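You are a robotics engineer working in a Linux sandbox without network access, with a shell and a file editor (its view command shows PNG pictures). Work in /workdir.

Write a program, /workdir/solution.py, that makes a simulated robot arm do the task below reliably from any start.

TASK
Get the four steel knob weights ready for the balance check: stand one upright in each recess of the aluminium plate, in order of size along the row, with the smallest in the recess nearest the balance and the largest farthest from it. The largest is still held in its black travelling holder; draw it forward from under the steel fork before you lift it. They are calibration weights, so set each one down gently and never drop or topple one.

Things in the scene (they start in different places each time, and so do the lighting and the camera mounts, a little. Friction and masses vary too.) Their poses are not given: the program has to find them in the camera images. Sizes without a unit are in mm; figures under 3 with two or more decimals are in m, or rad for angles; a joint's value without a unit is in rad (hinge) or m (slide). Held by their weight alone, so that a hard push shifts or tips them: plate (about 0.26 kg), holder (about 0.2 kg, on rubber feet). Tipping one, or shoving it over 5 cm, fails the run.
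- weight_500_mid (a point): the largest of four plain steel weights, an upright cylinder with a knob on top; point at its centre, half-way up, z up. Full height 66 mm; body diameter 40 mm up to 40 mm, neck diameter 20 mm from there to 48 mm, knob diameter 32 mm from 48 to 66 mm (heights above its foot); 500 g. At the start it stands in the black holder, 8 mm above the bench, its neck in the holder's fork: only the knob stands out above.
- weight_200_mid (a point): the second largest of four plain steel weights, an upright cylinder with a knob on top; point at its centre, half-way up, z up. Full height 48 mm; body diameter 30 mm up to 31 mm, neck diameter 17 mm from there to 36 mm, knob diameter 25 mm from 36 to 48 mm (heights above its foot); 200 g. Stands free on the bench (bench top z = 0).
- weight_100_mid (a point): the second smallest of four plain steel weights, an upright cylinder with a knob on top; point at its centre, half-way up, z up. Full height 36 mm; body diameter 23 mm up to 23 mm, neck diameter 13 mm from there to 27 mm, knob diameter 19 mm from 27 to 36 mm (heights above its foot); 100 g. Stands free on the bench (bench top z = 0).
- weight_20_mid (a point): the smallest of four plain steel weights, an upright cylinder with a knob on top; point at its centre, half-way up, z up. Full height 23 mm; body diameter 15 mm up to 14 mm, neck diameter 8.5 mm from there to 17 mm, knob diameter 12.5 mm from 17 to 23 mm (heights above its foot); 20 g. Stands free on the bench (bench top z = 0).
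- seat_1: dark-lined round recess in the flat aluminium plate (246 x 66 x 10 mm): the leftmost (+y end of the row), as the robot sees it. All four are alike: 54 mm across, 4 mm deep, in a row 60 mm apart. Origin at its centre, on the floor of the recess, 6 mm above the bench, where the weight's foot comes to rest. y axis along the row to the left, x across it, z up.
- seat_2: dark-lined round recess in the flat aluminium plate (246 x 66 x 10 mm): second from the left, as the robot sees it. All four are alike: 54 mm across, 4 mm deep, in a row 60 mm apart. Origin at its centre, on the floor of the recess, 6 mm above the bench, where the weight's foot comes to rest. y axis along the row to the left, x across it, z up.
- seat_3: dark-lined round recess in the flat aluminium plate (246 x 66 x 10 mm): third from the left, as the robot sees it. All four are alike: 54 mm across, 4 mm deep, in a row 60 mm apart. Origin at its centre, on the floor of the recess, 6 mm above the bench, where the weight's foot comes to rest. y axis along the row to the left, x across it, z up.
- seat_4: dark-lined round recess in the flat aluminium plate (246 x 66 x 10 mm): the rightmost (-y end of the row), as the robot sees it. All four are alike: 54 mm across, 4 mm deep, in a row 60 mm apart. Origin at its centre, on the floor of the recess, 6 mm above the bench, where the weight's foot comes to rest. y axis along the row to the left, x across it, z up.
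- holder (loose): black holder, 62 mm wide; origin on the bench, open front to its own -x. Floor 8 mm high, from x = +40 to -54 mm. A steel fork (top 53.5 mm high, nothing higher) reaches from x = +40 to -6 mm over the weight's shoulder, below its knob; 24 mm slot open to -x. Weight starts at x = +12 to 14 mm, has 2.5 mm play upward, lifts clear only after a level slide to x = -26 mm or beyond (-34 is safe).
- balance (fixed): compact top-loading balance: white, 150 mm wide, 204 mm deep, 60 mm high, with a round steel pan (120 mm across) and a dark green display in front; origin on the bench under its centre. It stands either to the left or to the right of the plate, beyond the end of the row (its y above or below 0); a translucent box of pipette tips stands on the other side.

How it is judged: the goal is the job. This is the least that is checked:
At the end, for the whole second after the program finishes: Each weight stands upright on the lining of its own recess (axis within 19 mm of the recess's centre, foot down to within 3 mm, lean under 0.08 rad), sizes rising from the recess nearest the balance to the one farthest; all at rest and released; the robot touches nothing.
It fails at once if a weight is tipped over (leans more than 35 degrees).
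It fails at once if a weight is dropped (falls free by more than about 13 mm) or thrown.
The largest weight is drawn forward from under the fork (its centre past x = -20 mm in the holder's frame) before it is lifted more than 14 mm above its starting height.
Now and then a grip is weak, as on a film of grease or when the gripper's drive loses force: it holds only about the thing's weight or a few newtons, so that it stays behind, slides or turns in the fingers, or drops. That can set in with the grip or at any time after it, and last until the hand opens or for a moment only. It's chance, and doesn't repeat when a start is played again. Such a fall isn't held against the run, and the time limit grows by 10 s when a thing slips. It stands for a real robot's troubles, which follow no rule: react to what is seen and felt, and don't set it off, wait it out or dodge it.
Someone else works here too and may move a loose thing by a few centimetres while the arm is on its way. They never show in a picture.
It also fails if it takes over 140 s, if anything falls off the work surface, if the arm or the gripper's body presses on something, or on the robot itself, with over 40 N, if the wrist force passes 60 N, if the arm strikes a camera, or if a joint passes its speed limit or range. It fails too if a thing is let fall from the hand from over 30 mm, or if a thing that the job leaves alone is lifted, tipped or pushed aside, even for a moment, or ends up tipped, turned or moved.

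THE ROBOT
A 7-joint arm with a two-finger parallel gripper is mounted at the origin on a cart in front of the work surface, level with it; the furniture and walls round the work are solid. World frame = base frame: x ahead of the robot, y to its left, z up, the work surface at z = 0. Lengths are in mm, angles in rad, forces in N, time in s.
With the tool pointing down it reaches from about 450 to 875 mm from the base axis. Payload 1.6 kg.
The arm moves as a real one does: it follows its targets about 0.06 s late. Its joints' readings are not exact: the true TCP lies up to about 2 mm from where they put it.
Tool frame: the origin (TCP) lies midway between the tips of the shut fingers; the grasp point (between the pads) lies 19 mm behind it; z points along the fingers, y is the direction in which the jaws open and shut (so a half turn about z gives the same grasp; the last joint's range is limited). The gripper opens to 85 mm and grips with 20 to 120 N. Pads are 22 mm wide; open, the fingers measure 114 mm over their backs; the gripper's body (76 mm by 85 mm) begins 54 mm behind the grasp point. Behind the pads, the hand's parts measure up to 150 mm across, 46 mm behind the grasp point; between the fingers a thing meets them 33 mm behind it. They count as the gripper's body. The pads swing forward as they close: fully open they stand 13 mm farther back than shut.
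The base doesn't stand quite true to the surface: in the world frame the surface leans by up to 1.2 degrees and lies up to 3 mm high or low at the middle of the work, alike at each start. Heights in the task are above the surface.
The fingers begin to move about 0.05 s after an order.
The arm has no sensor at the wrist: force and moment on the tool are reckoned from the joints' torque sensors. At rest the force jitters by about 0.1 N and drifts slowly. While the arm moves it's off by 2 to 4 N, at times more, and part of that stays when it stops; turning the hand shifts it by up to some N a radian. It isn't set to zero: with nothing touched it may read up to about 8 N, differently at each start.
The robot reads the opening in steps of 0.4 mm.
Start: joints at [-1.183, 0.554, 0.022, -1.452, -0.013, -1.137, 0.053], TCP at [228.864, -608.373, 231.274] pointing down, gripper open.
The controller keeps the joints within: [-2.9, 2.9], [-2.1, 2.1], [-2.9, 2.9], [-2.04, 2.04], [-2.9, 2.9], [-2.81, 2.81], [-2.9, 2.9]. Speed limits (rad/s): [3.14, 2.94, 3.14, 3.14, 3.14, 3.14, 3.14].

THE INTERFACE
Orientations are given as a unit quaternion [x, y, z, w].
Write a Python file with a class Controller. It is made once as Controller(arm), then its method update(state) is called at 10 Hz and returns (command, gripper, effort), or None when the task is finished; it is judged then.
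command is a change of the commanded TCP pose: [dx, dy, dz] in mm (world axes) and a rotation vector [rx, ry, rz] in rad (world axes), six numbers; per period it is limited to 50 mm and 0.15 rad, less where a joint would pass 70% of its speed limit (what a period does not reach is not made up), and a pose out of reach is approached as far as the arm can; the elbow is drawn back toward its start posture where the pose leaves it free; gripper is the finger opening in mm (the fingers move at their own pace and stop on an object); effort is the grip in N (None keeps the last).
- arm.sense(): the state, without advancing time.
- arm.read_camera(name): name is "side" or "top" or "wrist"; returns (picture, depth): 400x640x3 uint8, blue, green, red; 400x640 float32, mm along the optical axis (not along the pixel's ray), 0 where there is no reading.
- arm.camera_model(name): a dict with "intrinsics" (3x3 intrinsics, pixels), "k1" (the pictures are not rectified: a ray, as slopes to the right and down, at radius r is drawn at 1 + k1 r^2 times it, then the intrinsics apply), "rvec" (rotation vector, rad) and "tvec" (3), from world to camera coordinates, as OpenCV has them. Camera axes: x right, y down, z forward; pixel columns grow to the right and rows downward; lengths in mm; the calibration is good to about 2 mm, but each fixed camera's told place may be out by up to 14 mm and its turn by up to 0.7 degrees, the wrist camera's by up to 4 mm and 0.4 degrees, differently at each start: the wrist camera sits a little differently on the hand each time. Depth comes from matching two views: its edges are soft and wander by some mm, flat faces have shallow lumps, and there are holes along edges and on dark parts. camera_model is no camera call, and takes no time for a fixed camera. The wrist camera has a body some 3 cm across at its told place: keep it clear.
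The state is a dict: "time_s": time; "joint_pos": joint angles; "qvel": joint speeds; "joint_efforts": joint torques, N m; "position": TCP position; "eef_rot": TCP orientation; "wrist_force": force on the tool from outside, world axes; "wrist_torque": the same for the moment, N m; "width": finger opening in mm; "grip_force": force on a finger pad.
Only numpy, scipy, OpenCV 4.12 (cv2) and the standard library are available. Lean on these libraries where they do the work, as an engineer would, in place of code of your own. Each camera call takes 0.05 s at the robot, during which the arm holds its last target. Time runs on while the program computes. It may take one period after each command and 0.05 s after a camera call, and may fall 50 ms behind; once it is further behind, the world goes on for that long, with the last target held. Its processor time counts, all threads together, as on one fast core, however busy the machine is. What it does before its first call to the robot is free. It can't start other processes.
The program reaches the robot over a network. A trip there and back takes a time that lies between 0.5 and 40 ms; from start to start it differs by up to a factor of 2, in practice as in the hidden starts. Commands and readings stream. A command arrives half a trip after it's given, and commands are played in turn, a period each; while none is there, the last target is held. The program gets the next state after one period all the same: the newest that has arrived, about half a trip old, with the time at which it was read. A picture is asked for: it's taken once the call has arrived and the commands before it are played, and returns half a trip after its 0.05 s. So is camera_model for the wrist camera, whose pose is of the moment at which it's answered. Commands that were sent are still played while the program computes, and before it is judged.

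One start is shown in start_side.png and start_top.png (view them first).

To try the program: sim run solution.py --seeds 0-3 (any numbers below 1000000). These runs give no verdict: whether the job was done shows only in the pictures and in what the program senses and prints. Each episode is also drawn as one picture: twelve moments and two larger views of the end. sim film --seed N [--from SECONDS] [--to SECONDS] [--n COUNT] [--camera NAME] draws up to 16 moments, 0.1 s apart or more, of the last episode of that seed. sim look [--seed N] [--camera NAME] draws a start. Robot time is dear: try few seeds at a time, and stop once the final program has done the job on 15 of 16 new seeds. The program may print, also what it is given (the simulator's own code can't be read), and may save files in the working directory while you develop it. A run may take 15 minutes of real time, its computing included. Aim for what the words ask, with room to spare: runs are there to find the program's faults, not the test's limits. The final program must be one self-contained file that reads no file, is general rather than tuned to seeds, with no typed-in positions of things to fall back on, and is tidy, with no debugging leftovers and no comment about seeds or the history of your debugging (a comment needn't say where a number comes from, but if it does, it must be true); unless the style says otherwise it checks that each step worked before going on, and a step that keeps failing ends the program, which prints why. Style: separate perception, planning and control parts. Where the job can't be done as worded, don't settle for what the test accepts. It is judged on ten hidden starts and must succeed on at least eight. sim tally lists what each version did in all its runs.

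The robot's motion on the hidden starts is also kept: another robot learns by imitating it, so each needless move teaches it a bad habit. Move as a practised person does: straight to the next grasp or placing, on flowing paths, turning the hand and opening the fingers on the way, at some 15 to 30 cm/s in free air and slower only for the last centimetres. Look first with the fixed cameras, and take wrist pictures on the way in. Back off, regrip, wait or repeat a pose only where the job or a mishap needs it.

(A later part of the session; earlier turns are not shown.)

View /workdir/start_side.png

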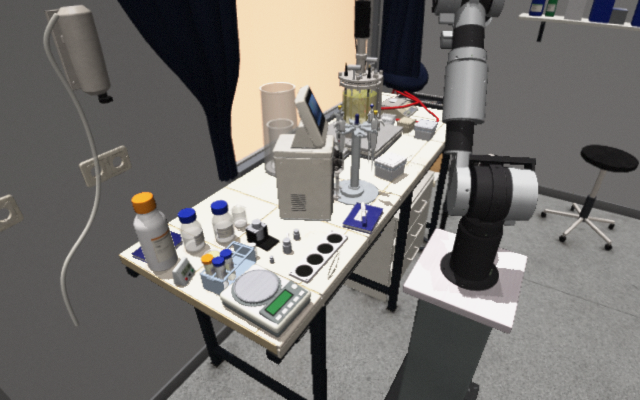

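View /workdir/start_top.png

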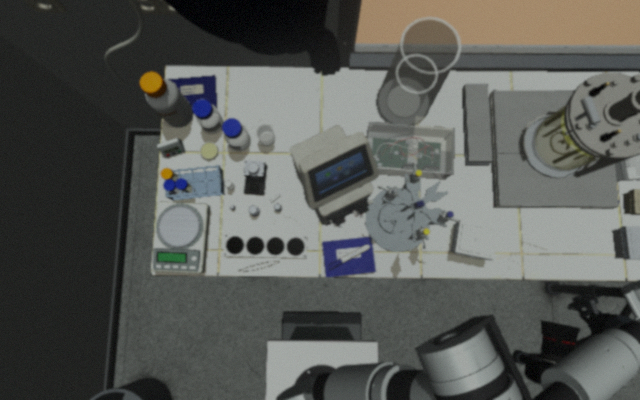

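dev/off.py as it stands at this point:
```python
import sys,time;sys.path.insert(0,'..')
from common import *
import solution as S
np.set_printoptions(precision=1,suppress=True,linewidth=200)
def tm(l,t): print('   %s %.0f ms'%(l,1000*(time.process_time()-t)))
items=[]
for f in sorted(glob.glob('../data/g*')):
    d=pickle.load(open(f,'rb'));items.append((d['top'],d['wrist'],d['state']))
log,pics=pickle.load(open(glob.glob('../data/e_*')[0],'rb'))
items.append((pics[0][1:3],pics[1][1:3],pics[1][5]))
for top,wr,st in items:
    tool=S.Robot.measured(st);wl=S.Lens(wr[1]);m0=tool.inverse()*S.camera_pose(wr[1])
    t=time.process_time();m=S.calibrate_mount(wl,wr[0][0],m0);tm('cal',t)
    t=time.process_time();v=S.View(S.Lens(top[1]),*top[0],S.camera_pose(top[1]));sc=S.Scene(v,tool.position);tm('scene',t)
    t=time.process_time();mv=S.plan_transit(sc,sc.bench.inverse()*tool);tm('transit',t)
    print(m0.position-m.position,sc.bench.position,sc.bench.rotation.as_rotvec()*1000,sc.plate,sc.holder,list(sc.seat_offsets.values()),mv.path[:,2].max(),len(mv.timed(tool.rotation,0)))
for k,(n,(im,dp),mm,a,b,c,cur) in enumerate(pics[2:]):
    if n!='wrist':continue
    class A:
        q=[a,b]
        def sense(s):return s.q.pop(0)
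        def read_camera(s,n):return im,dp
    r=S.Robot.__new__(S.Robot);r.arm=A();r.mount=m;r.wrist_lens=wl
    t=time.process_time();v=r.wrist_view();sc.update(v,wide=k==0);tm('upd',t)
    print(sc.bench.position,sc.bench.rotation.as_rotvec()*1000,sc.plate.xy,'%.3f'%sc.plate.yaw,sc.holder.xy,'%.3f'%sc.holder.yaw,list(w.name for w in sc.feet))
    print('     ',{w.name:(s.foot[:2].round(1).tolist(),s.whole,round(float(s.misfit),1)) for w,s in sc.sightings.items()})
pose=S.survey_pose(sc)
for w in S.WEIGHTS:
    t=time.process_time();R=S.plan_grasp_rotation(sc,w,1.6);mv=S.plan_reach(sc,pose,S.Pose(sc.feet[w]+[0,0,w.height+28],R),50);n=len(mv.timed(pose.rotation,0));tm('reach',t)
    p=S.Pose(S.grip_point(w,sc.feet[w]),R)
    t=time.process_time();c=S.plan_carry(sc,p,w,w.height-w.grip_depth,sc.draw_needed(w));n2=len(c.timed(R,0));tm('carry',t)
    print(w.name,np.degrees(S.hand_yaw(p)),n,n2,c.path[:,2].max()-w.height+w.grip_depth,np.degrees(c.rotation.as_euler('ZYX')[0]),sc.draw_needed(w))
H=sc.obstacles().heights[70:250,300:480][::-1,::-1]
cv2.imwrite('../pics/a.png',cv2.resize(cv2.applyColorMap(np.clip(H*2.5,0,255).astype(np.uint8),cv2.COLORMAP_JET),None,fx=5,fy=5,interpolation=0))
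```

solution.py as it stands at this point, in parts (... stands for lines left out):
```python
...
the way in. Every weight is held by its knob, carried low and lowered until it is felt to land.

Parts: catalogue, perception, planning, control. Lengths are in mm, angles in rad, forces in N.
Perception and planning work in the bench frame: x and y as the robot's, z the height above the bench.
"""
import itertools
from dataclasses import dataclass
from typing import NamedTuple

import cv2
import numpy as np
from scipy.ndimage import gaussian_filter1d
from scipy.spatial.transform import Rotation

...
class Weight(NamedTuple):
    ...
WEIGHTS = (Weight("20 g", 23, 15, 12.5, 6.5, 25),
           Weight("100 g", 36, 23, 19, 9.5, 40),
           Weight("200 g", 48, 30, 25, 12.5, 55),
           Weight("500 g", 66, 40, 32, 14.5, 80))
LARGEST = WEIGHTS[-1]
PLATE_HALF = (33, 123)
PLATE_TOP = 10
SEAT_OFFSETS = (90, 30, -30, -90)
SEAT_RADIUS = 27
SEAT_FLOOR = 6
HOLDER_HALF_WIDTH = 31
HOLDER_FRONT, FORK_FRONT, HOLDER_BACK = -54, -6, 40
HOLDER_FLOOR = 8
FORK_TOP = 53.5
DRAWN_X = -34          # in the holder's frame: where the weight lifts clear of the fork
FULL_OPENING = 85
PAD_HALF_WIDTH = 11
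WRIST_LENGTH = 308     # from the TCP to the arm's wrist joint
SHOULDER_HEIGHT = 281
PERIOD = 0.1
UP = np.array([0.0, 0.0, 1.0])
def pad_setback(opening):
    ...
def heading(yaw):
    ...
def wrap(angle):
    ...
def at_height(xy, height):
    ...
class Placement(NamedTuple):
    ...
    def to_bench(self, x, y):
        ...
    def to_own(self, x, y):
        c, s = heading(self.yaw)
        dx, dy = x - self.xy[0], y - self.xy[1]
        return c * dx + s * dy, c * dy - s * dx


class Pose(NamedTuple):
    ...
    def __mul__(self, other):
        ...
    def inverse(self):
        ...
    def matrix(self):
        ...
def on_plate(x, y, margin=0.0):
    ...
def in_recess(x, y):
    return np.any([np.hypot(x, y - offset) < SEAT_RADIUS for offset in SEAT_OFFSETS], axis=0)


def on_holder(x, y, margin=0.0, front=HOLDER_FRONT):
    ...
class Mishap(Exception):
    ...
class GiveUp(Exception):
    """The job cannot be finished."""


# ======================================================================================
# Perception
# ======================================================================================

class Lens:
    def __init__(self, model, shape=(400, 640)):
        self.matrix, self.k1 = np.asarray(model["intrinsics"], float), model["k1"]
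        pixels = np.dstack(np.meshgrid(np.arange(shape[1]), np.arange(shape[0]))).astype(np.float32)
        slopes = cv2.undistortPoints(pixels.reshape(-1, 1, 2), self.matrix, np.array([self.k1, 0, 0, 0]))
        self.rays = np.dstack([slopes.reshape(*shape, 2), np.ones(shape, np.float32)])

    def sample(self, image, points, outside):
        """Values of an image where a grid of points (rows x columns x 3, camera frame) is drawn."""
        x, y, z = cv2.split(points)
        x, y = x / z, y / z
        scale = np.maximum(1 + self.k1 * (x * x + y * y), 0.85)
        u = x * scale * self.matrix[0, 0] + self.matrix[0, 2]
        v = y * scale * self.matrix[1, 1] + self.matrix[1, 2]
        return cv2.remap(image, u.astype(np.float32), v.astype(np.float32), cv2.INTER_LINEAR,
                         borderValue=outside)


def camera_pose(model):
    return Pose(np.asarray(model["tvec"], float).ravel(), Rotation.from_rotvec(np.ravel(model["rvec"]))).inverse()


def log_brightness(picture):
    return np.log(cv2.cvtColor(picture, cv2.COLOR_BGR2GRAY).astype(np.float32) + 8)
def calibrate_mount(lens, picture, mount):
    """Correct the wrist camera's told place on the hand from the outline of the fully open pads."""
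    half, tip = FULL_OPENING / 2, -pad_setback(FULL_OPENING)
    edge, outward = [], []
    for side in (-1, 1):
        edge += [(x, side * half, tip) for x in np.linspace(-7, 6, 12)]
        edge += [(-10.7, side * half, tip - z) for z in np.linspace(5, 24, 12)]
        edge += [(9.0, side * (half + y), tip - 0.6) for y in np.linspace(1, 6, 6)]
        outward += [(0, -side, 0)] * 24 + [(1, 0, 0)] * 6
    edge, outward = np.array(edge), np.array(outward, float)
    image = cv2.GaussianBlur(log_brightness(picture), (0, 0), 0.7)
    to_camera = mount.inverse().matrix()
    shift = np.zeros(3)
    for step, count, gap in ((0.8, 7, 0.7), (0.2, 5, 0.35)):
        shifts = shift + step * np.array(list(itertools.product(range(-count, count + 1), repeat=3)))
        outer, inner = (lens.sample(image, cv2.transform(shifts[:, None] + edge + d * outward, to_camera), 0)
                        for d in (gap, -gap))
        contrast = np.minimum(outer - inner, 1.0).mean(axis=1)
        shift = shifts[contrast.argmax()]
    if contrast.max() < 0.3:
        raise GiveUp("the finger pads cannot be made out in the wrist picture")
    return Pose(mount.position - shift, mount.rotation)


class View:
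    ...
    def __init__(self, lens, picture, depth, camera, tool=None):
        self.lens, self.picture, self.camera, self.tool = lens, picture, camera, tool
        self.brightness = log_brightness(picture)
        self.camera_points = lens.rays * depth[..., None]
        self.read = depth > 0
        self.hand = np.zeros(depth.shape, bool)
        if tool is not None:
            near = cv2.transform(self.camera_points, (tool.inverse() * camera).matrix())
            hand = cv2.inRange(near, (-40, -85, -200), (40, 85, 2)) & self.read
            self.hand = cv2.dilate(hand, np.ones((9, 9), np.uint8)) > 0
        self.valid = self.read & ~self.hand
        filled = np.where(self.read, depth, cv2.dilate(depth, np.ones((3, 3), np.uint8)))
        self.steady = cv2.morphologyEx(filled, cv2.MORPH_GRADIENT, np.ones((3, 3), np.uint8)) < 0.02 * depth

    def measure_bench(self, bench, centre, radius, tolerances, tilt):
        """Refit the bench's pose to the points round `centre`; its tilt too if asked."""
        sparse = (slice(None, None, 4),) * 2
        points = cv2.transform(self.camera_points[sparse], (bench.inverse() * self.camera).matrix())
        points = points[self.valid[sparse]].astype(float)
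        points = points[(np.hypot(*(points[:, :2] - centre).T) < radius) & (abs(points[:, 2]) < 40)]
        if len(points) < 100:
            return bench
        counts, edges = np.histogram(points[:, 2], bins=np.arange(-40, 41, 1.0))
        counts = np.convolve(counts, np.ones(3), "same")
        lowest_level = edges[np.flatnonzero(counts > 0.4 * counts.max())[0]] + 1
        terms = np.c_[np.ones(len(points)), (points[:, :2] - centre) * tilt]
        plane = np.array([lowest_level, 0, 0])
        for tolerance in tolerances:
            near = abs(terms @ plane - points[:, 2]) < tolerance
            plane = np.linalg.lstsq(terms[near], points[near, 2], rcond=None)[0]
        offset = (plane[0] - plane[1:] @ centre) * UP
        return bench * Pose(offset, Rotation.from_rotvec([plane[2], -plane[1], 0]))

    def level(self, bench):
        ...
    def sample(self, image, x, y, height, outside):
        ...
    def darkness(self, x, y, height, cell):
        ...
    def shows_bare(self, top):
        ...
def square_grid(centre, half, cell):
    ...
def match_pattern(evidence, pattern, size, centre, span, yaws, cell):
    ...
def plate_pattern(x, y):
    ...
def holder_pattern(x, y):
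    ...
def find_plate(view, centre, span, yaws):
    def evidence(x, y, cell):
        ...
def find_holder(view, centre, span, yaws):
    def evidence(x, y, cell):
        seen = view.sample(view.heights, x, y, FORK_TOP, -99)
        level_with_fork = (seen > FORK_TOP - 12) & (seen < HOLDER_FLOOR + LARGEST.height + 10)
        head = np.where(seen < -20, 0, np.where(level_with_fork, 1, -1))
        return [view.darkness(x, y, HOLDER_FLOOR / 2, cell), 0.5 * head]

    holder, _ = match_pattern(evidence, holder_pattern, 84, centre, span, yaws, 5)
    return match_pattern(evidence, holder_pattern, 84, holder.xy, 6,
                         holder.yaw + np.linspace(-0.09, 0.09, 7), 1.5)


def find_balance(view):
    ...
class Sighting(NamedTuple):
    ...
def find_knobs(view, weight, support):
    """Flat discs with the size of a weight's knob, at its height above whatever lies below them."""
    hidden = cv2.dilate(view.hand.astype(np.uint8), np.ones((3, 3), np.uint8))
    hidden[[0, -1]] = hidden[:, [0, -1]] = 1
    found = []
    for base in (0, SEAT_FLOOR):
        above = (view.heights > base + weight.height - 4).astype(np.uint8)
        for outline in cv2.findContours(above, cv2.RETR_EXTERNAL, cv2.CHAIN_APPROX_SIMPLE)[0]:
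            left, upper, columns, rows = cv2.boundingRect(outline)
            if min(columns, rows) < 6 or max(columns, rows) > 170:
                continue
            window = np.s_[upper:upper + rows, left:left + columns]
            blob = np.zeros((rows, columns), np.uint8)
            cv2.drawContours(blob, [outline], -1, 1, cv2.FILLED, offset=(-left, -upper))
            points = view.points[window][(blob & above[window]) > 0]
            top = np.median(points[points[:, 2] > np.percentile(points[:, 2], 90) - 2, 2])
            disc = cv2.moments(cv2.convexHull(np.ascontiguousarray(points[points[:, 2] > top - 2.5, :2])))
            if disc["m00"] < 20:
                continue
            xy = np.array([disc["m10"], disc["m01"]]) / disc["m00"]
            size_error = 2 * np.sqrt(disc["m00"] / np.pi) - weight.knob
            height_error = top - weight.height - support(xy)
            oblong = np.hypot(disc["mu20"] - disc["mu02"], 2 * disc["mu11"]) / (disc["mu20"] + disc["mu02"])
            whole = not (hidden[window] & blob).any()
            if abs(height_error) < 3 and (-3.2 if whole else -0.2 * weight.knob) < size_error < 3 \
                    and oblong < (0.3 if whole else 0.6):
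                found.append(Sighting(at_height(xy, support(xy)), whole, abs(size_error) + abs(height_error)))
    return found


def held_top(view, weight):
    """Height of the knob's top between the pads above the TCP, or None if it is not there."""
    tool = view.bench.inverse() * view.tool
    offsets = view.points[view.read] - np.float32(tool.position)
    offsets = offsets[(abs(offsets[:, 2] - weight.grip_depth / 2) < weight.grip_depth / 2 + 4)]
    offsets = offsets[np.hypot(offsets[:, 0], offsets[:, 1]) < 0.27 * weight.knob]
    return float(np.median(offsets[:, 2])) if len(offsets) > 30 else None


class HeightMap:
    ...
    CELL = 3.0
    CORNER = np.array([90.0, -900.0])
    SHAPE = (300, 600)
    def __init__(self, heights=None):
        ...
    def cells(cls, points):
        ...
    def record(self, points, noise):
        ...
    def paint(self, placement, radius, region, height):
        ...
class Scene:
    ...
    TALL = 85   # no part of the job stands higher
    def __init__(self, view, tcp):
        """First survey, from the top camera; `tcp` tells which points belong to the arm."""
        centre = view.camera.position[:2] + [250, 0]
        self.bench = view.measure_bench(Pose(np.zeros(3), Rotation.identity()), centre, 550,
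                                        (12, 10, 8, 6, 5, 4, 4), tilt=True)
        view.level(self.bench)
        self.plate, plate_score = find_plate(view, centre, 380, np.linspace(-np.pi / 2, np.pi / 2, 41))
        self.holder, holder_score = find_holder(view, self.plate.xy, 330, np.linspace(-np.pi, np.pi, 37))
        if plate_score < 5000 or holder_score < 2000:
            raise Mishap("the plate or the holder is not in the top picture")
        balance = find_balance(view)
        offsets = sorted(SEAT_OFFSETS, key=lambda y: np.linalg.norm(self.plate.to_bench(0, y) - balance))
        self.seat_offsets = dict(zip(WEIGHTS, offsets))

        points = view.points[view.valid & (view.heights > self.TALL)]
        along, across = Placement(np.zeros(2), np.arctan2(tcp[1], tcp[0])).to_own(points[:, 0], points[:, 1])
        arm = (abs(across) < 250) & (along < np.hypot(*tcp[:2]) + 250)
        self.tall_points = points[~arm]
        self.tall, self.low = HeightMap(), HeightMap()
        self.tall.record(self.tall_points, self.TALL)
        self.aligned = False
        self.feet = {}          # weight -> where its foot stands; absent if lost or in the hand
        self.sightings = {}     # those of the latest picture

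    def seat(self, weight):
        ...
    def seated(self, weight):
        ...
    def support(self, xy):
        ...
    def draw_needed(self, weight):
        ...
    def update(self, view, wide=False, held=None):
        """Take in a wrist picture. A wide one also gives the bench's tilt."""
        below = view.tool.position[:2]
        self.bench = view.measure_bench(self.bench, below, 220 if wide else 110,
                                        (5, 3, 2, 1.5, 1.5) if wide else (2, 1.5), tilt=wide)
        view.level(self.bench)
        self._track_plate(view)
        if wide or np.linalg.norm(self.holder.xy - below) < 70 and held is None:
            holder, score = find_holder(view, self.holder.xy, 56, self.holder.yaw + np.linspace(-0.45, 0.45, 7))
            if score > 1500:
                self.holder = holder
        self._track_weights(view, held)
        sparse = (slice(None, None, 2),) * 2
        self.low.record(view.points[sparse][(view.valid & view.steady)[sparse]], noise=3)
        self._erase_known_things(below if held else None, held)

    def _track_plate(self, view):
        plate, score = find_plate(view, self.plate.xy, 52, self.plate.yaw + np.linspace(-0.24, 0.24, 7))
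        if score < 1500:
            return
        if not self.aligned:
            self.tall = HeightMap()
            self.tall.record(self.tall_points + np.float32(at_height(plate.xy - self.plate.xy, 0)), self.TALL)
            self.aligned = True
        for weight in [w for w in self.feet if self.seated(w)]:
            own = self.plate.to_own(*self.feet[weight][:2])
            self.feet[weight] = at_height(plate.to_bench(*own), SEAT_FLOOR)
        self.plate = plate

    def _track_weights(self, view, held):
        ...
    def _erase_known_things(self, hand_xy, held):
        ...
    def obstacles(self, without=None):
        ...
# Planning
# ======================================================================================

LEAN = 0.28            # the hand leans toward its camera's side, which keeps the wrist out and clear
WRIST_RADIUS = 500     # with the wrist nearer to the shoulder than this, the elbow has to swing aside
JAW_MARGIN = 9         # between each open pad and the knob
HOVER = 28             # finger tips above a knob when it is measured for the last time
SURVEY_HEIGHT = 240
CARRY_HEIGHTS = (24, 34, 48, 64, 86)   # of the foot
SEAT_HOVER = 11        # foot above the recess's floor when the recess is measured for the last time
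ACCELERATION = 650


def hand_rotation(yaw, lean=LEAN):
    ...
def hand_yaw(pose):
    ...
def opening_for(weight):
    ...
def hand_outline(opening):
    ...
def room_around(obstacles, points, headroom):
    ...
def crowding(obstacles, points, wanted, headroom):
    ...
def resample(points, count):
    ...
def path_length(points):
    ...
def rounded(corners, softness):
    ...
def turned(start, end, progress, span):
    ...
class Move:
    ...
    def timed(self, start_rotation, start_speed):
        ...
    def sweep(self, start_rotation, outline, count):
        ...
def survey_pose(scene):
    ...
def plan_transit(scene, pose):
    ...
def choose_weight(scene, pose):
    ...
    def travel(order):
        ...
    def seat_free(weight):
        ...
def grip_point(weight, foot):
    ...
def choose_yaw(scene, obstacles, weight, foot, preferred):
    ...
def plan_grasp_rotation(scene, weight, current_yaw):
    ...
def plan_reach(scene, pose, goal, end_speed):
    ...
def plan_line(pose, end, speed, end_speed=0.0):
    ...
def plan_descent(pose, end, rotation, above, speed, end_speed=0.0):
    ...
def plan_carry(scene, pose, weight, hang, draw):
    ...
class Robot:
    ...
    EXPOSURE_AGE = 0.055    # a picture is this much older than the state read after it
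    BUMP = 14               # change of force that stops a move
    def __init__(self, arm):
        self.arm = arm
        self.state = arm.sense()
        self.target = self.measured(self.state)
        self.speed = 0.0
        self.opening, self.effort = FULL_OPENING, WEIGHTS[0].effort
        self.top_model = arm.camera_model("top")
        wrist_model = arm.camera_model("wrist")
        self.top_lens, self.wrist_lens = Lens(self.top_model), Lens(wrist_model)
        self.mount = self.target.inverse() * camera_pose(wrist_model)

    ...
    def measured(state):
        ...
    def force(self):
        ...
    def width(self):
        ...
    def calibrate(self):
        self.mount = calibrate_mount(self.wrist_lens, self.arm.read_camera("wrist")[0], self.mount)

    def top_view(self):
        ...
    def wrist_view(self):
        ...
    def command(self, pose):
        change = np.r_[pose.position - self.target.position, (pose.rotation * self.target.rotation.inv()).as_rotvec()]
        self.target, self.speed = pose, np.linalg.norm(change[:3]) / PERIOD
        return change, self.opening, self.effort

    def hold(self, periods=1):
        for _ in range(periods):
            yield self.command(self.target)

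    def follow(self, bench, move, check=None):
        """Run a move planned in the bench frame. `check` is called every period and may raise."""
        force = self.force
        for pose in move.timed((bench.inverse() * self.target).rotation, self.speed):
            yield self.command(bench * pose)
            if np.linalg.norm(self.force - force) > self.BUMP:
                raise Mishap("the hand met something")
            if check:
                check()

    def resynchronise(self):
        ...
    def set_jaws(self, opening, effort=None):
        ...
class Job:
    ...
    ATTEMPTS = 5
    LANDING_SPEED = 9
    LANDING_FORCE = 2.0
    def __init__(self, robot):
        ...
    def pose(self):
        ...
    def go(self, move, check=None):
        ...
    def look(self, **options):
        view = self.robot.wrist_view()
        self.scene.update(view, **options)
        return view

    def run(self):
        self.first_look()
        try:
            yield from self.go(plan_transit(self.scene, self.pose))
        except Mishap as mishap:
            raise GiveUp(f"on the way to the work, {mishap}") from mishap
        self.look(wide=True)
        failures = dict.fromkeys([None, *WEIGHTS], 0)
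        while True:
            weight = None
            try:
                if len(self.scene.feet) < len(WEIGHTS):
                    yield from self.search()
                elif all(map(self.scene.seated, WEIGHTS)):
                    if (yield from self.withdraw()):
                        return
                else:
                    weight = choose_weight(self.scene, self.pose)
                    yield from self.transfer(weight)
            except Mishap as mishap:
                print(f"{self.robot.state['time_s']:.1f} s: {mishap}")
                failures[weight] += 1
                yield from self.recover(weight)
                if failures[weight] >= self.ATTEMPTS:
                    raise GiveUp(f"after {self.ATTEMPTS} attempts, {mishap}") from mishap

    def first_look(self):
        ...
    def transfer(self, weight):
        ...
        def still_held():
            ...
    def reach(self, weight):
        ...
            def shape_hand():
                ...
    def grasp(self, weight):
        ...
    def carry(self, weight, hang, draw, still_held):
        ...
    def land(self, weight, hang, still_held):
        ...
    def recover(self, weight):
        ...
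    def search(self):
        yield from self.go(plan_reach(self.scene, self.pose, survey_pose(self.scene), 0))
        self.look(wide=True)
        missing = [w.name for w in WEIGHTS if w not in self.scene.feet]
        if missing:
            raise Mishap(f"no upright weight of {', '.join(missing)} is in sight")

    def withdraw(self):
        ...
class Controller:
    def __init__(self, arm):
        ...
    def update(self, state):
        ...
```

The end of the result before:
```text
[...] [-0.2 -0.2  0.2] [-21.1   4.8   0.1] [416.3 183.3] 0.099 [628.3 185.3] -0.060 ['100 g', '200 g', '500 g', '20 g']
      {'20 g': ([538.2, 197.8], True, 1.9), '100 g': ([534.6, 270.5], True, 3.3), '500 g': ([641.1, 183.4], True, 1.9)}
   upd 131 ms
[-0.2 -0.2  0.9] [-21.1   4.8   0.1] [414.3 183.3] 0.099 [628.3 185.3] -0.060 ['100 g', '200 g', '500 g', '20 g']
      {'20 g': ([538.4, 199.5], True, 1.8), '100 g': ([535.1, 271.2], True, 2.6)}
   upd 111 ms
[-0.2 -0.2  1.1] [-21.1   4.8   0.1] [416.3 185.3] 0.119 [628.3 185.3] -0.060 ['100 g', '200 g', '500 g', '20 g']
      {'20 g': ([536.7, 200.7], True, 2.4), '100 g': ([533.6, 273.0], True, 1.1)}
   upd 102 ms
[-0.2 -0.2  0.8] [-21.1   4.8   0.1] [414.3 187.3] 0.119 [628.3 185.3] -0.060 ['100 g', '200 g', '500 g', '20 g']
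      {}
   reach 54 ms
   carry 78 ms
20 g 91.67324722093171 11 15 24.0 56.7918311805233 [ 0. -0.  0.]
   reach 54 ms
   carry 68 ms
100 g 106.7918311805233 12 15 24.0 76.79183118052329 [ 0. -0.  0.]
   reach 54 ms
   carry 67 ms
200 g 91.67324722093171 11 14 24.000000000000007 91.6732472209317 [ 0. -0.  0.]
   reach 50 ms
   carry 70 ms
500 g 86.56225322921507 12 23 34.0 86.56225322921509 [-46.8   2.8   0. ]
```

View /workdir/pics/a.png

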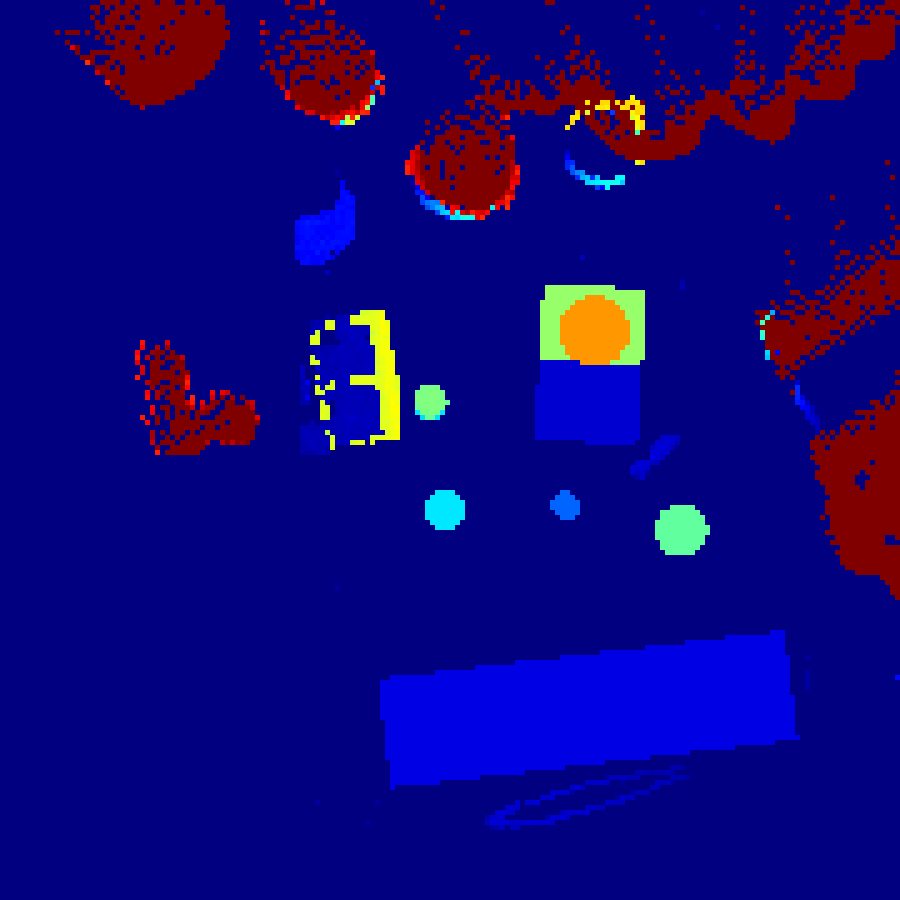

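```bash
cd /workdir; python3 - <<'E'
s=open('solution.py').read()
def rep(a,b,n=1):
    global s
    assert s.count(a)>=1,a
    s=s.replace(a,b)
a=s.index("class Lens:");b=s.index("    def sample(self, image, points")
s=s[:a]+'''class Lens:
    """A camera's optics, for pictures thinned to every `stride`th pixel."""

    def __init__(self, model, stride=1):
        self.stride, self.k1 = stride, model["k1"]
        self.matrix = np.asarray(model["intrinsics"], float) / [[stride], [stride], [1]]

    @cached_property
    def rays(self):
        rows, columns = 400 // self.stride, 640 // self.stride
        pixels = np.dstack(np.meshgrid(np.arange(columns), np.arange(rows))).astype(np.float32)
        slopes = cv2.undistortPoints(pixels.reshape(-1, 1, 2), self.matrix, np.array([self.k1, 0, 0, 0]))
        return np.dstack([slopes.reshape(rows, columns, 2), np.ones((rows, columns), np.float32)])

    def thinned(self, image):
        return np.ascontiguousarray(image[::self.stride, ::self.stride])

'''+s[b:]
rep("from typing","from functools import cached_property\nfrom typing")
rep("        self.lens, self.picture, self.camera, self.tool = lens, picture, camera, tool\n","        picture, depth = lens.thinned(picture), lens.thinned(depth)\n        self.lens, self.picture, self.camera, self.tool = lens, picture, camera, tool\n")
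rep("np.ones((9, 9), np.uint8)","np.ones((5, 5), np.uint8)")
rep("< 0.02 * depth","< 0.04 * depth")
rep("(slice(None, None, 4),) * 2","(slice(None, None, 4 // self.lens.stride),) * 2")
rep("    return np.any([np.hypot(x, y - offset) < SEAT_RADIUS for offset in SEAT_OFFSETS], axis=0)",
"    along = np.minimum(abs(abs(y) - SEAT_OFFSETS[0]), abs(abs(y) - SEAT_OFFSETS[1]))\n    return x * x + along * along < SEAT_RADIUS ** 2")
rep("c, s = heading(self.yaw)\n        dx, dy = x - self.xy[0], y - self.xy[1]","c, s = heading(self.yaw).tolist()\n        dx, dy = x - float(self.xy[0]), y - float(self.xy[1])")
rep('''        sparse = (slice(None, None, 2),) * 2
        self.low.record(view.points[sparse][(view.valid & view.steady)[sparse]], noise=3)''','''        self.low.record(view.points[view.valid & view.steady], noise=3)''')
rep("Lens(self.top_model), Lens(wrist_model)","Lens(self.top_model), Lens(self.wrist_model, stride=2)")
rep('''        self.top_model = arm.camera_model("top")
        wrist_model = arm.camera_model("wrist")
''','''        self.top_model, self.wrist_model = arm.camera_model("top"), arm.camera_model("wrist")
''')
rep("camera_pose(wrist_model)","camera_pose(self.wrist_model)")
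rep("calibrate_mount(self.wrist_lens,","calibrate_mount(Lens(self.wrist_model),")
rep("if min(columns, rows) < 6 or max(columns, rows) > 170:","if min(columns, rows) < 4 or max(columns, rows) > 80:")
rep("top = np.median(points[points[:, 2] > np.percentile(points[:, 2], 90) - 2, 2])","heights = np.sort(points[:, 2])\n            top = heights[(np.searchsorted(heights, heights[int(0.9 * len(heights))] - 2) + len(heights)) // 2]\n            if not 0 < top - weight.height + 3 < PLATE_TOP + 6:\n                continue")
rep('''            size_error = 2 * np.sqrt(disc["m00"] / np.pi) - weight.knob
''','''            blur = 0.008 * (view.camera.position[2] - top)    # soft depth edges make a disc look smaller
            size_error = 2 * np.sqrt(disc["m00"] / np.pi) + blur - weight.knob
''')
rep('''            if abs(height_error) < 3 and (-3.2 if whole else -0.2 * weight.knob) < size_error < 3 \\
                    and oblong < (0.3 if whole else 0.6):''','''            smallest, most_oblong = (-3.2, 0.4) if whole else (-0.25 * weight.knob, 0.6)
            if abs(height_error) < 3 and smallest < size_error < 3.2 and oblong < most_oblong:''')
rep("if len(offsets) > 30","if len(offsets) > 8")
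rep('''    return match_pattern(evidence, holder_pattern, 84, holder.xy, 6,
                         holder.yaw + np.linspace(-0.09, 0.09, 7), 1.5)
''','''    return match_pattern(evidence, holder_pattern, 84, holder.xy, 6, [floor_edge_yaw(view, holder)], 2)


def floor_edge_yaw(view, holder):
    """The holder's yaw, refined by the direction of the edges of its black floor."""
    x, y = square_grid(holder.to_bench(-30, 0), 55, 1.5)
    darkness = view.darkness(x, y, HOLDER_FLOOR / 2, 1.5)
    seen = cv2.erode(np.uint8(darkness != 0), np.ones((9, 9), np.uint8)) > 0
    darkness = cv2.GaussianBlur(darkness, (0, 0), 1.5)
    slope = cv2.Scharr(darkness, -1, 0, 1) + 1j * cv2.Scharr(darkness, -1, 1, 0)
    own_x, own_y = holder.to_own(x, y)
    slope = slope[seen & on_holder(own_x, own_y, 8) & ~on_holder(own_x, own_y, -8) & (own_x < FORK_FRONT - 5)]
    yaw = holder.yaw
    for tolerance in (0.3, 0.2, 0.15):
        turn = wrap(4 * (np.angle(slope) - yaw)) / 4
        strength = abs(slope) ** 2 * (abs(turn) < tolerance)
        yaw += (turn @ strength) / (strength.sum() + 100)
    return yaw
''')
rep("self.holder.yaw + np.linspace(-0.45, 0.45, 7)","self.holder.yaw + np.linspace(-0.4, 0.4, 5)")
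rep("self.plate.yaw + np.linspace(-0.24, 0.24, 7)","self.plate.yaw + np.linspace(-0.2, 0.2, 5)")
rep("np.linspace(-np.pi / 2, np.pi / 2, 41)","np.linspace(-np.pi / 2, np.pi / 2, 33)").__class__
rep("np.linspace(-np.pi, np.pi, 37)","np.linspace(-np.pi, np.pi, 29)")
rep("for step, count, gap in ((0.8, 7, 0.7), (0.2, 5, 0.35)):","for step, count, gap in ((1.0, 5, 0.8), (0.4, 3, 0.5), (0.15, 3, 0.3)):")
rep('''        self.look(wide=True)
        failures''','''        view = self.robot.wrist_view()
        yield from self.robot.coast()
        self.scene.update(view, wide=True)
        yield from self.robot.coast()
        failures''')
rep('''        self.target, self.speed = pose, np.linalg.norm(change[:3]) / PERIOD
''','''        self.target, self.velocity = pose, change[:3] / PERIOD
''')
rep("self.speed = 0.0\n","self.velocity = np.zeros(3)\n")
rep(".rotation, self.speed):",".rotation, np.linalg.norm(self.velocity)):")
rep('''    def follow(''','''    def coast(self):
        """Keep moving for a period, which leaves time to compute."""
        yield self.command(Pose(self.target.position + self.velocity * PERIOD, self.target.rotation))

    def follow(''')
rep("SURVEY_HEIGHT = 240","SURVEY_HEIGHT = 235")
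open('solution.py','w').write(s)
s=open('dev/off.py').read()
s=s.replace("r.wrist_lens=wl","r.wrist_lens=wl2").replace("m0=tool","wl2=S.Lens(wr[1],2);m0=tool")
open('dev/off.py','w').write(s)
E
cd dev; python3 off.py
```

```text
   cal 70 ms
   scene 475 ms
   transit 157 ms
[-0.5 -2.  -2. ] [0.  0.  3.8] [-8.6 15.4  0. ] Placement(xy=array([418. , 214.2]), yaw=np.float64(0.09817477042468115)) Placement(xy=array([620. , 219.2]), yaw=np.float64(-0.04228025939013182)) [90, 30, -30, -90] 374.98658848304274 38
   cal 47 ms
   scene 321 ms
   transit 140 ms
[ 1.2  0.8 -2.9] [ 0.   0.  11.4] [-25.6  14.2   0. ] Placement(xy=array([412.9, 158.4]), yaw=np.float64(0.019999999999999997)) Placement(xy=array([622.9, 190.4]), yaw=np.float64(-0.19947606379118152)) [90, 30, -30, -90] 329.98196639944314 36
   cal 48 ms
   scene 292 ms
   transit 163 ms
[-2.2  1.2 -1.1] [0.  0.  9.1] [-12.6   7.6   0. ] Placement(xy=array([429.7, 176.5]), yaw=np.float64(-0.09817477042468115)) Placement(xy=array([651.7, 216.5]), yaw=np.float64(-0.25743172273690124)) [90, 30, -30, -90] 329.98611935820736 36
   cal 37 ms
   scene 324 ms
   transit 162 ms
[-1.2  2.  -2.2] [0.  0.  4.8] [-15.3  14.2   0. ] Placement(xy=array([441.2, 172. ]), yaw=np.float64(-0.11817477042468115)) Placement(xy=array([658.2, 219. ]), yaw=np.float64(0.12872805006434904)) [90, 30, -30, -90] 419.9789167400591 38
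   cal 40 ms
   scene 356 ms
   transit 124 ms
[1.7 0.8 1.7] [ 0.   0.  -7.4] [-15.   15.4   0. ] Placement(xy=array([434.8, 186.1]), yaw=np.float64(-0.09817477042468115)) Placement(xy=array([632.8, 203.1]), yaw=np.float64(-0.212507133546848)) [90, 30, -30, -90] 419.980047129139 38
   cal 47 ms
   scene 327 ms
   transit 136 ms
[3.7 1.6 0.3] [ 0.  0. -7.] [-17.5  13.4   0. ] Placement(xy=array([439. , 192.4]), yaw=np.float64(-0.058174770424681145)) Placement(xy=array([624. , 197.4]), yaw=np.float64(-0.2748339687962797)) [90, 30, -30, -90] 374.9840789834491 37
   cal 38 ms
   scene 317 ms
   transit 135 ms
[-2.5  1.9 -0.4] [ 0.  0. 11.] [-19.6  17.6   0. ] Placement(xy=array([398.3, 185.3]), yaw=np.float64(0.09817477042468115)) Placement(xy=array([608.3, 183.3]), yaw=np.float64(-0.09590545470987505)) [-90, -30, 30, 90] 374.98031574548185 38
   upd 115 ms
[-0.2 -0.2  1. ] [-21.1   4.8   0.1] [416.3 185.3] 0.118 [626.3 186.3] -0.097 ['20 g', '100 g', '200 g', '500 g']
      {'20 g': ([537.6, 201.5], True, 2.3), '100 g': ([533.6, 272.4], True, 1.8), '200 g': ([521.3, 132.5], True, 1.9), '500 g': ([640.1, 185.4], True, 0.8)}
   upd 63 ms
[-0.2 -0.2  0.7] [-21.1   4.8   0.1] [416.3 185.3] 0.098 [626.3 186.3] -0.097 ['20 g', '100 g', '200 g', '500 g']
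      {'20 g': ([537.3, 200.4], True, 1.3), '100 g': ([533.4, 272.1], True, 1.6), '200 g': ([521.7, 131.7], True, 0.6), '500 g': ([639.5, 185.3], True, 1.3)}
   upd 63 ms
[-0.2 -0.2  1. ] [-21.1   4.8   0.1] [416.3 185.3] 0.118 [626.3 186.3] -0.097 ['20 g', '100 g', '200 g', '500 g']
      {'20 g': ([536.8, 200.1], True, 0.8), '100 g': ([533.6, 272.4], True, 1.1)}
   upd 76 ms
[-0.2 -0.2  1.2] [-21.1   4.8   0.1] [414.3 183.3] 0.098 [626.3 186.3] -0.097 ['20 g', '100 g', '200 g', '500 g']
      {'20 g': ([536.9, 199.3], True, 1.1), '100 g': ([533.2, 272.0], True, 1.3)}
   upd 72 ms
[-0.2 -0.2  0.6] [-21.1   4.8   0.1] [414.3 183.3] 0.098 [626.3 186.3] -0.097 ['20 g', '100 g', '200 g', '500 g']
      {'20 g': ([536.8, 198.9], True, 0.5), '100 g': ([533.4, 271.6], True, 1.1)}
   upd 110 ms
[-0.2 -0.2  0.5] [-21.1   4.8   0.1] [416.3 183.3] 0.098 [626.3 186.3] -0.099 ['20 g', '100 g', '200 g', '500 g']
      {'20 g': ([538.0, 198.2], True, 0.6), '100 g': ([534.4, 271.0], True, 1.8), '500 g': ([640.8, 184.0], True, 1.0)}
   upd 72 ms
[-0.2 -0.2  1.3] [-21.1   4.8   0.1] [414.3 183.3] 0.098 [626.3 186.3] -0.099 ['20 g', '100 g', '200 g', '500 g']
      {'20 g': ([538.2, 200.2], True, 0.9), '100 g': ([534.8, 271.7], True, 1.5)}
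   upd 71 ms
[-0.2 -0.2  1.4] [-21.1   4.8   0.1] [416.3 186.3] 0.118 [626.3 186.3] -0.099 ['20 g', '100 g', '200 g', '500 g']
      {'20 g': ([536.1, 201.5], True, 1.5), '100 g': ([533.3, 273.5], True, 0.2)}
   upd 72 ms
[-0.2 -0.2  1.2] [-21.1   4.8   0.1] [414.3 186.3] 0.118 [626.3 186.3] -0.099 ['20 g', '100 g', '200 g', '500 g']
      {}
   reach 52 ms
   carry 71 ms
20 g 91.67324722093171 11 15 24.0 56.770915590261644 [ 0. -0.  0.]
   reach 65 ms
   carry 79 ms
100 g 116.77091559026168 12 15 23.999999999999993 76.77091559026167 [ 0. -0.  0.]
   reach 53 ms
   carry 76 ms
200 g 91.67324722093171 11 14 24.0 91.6732472209317 [ 0. -0.  0.]
   reach 48 ms
   carry 70 ms
500 g 84.3285631152533 12 23 34.0 84.3285631152533 [-48.4   4.8   0. ]
```

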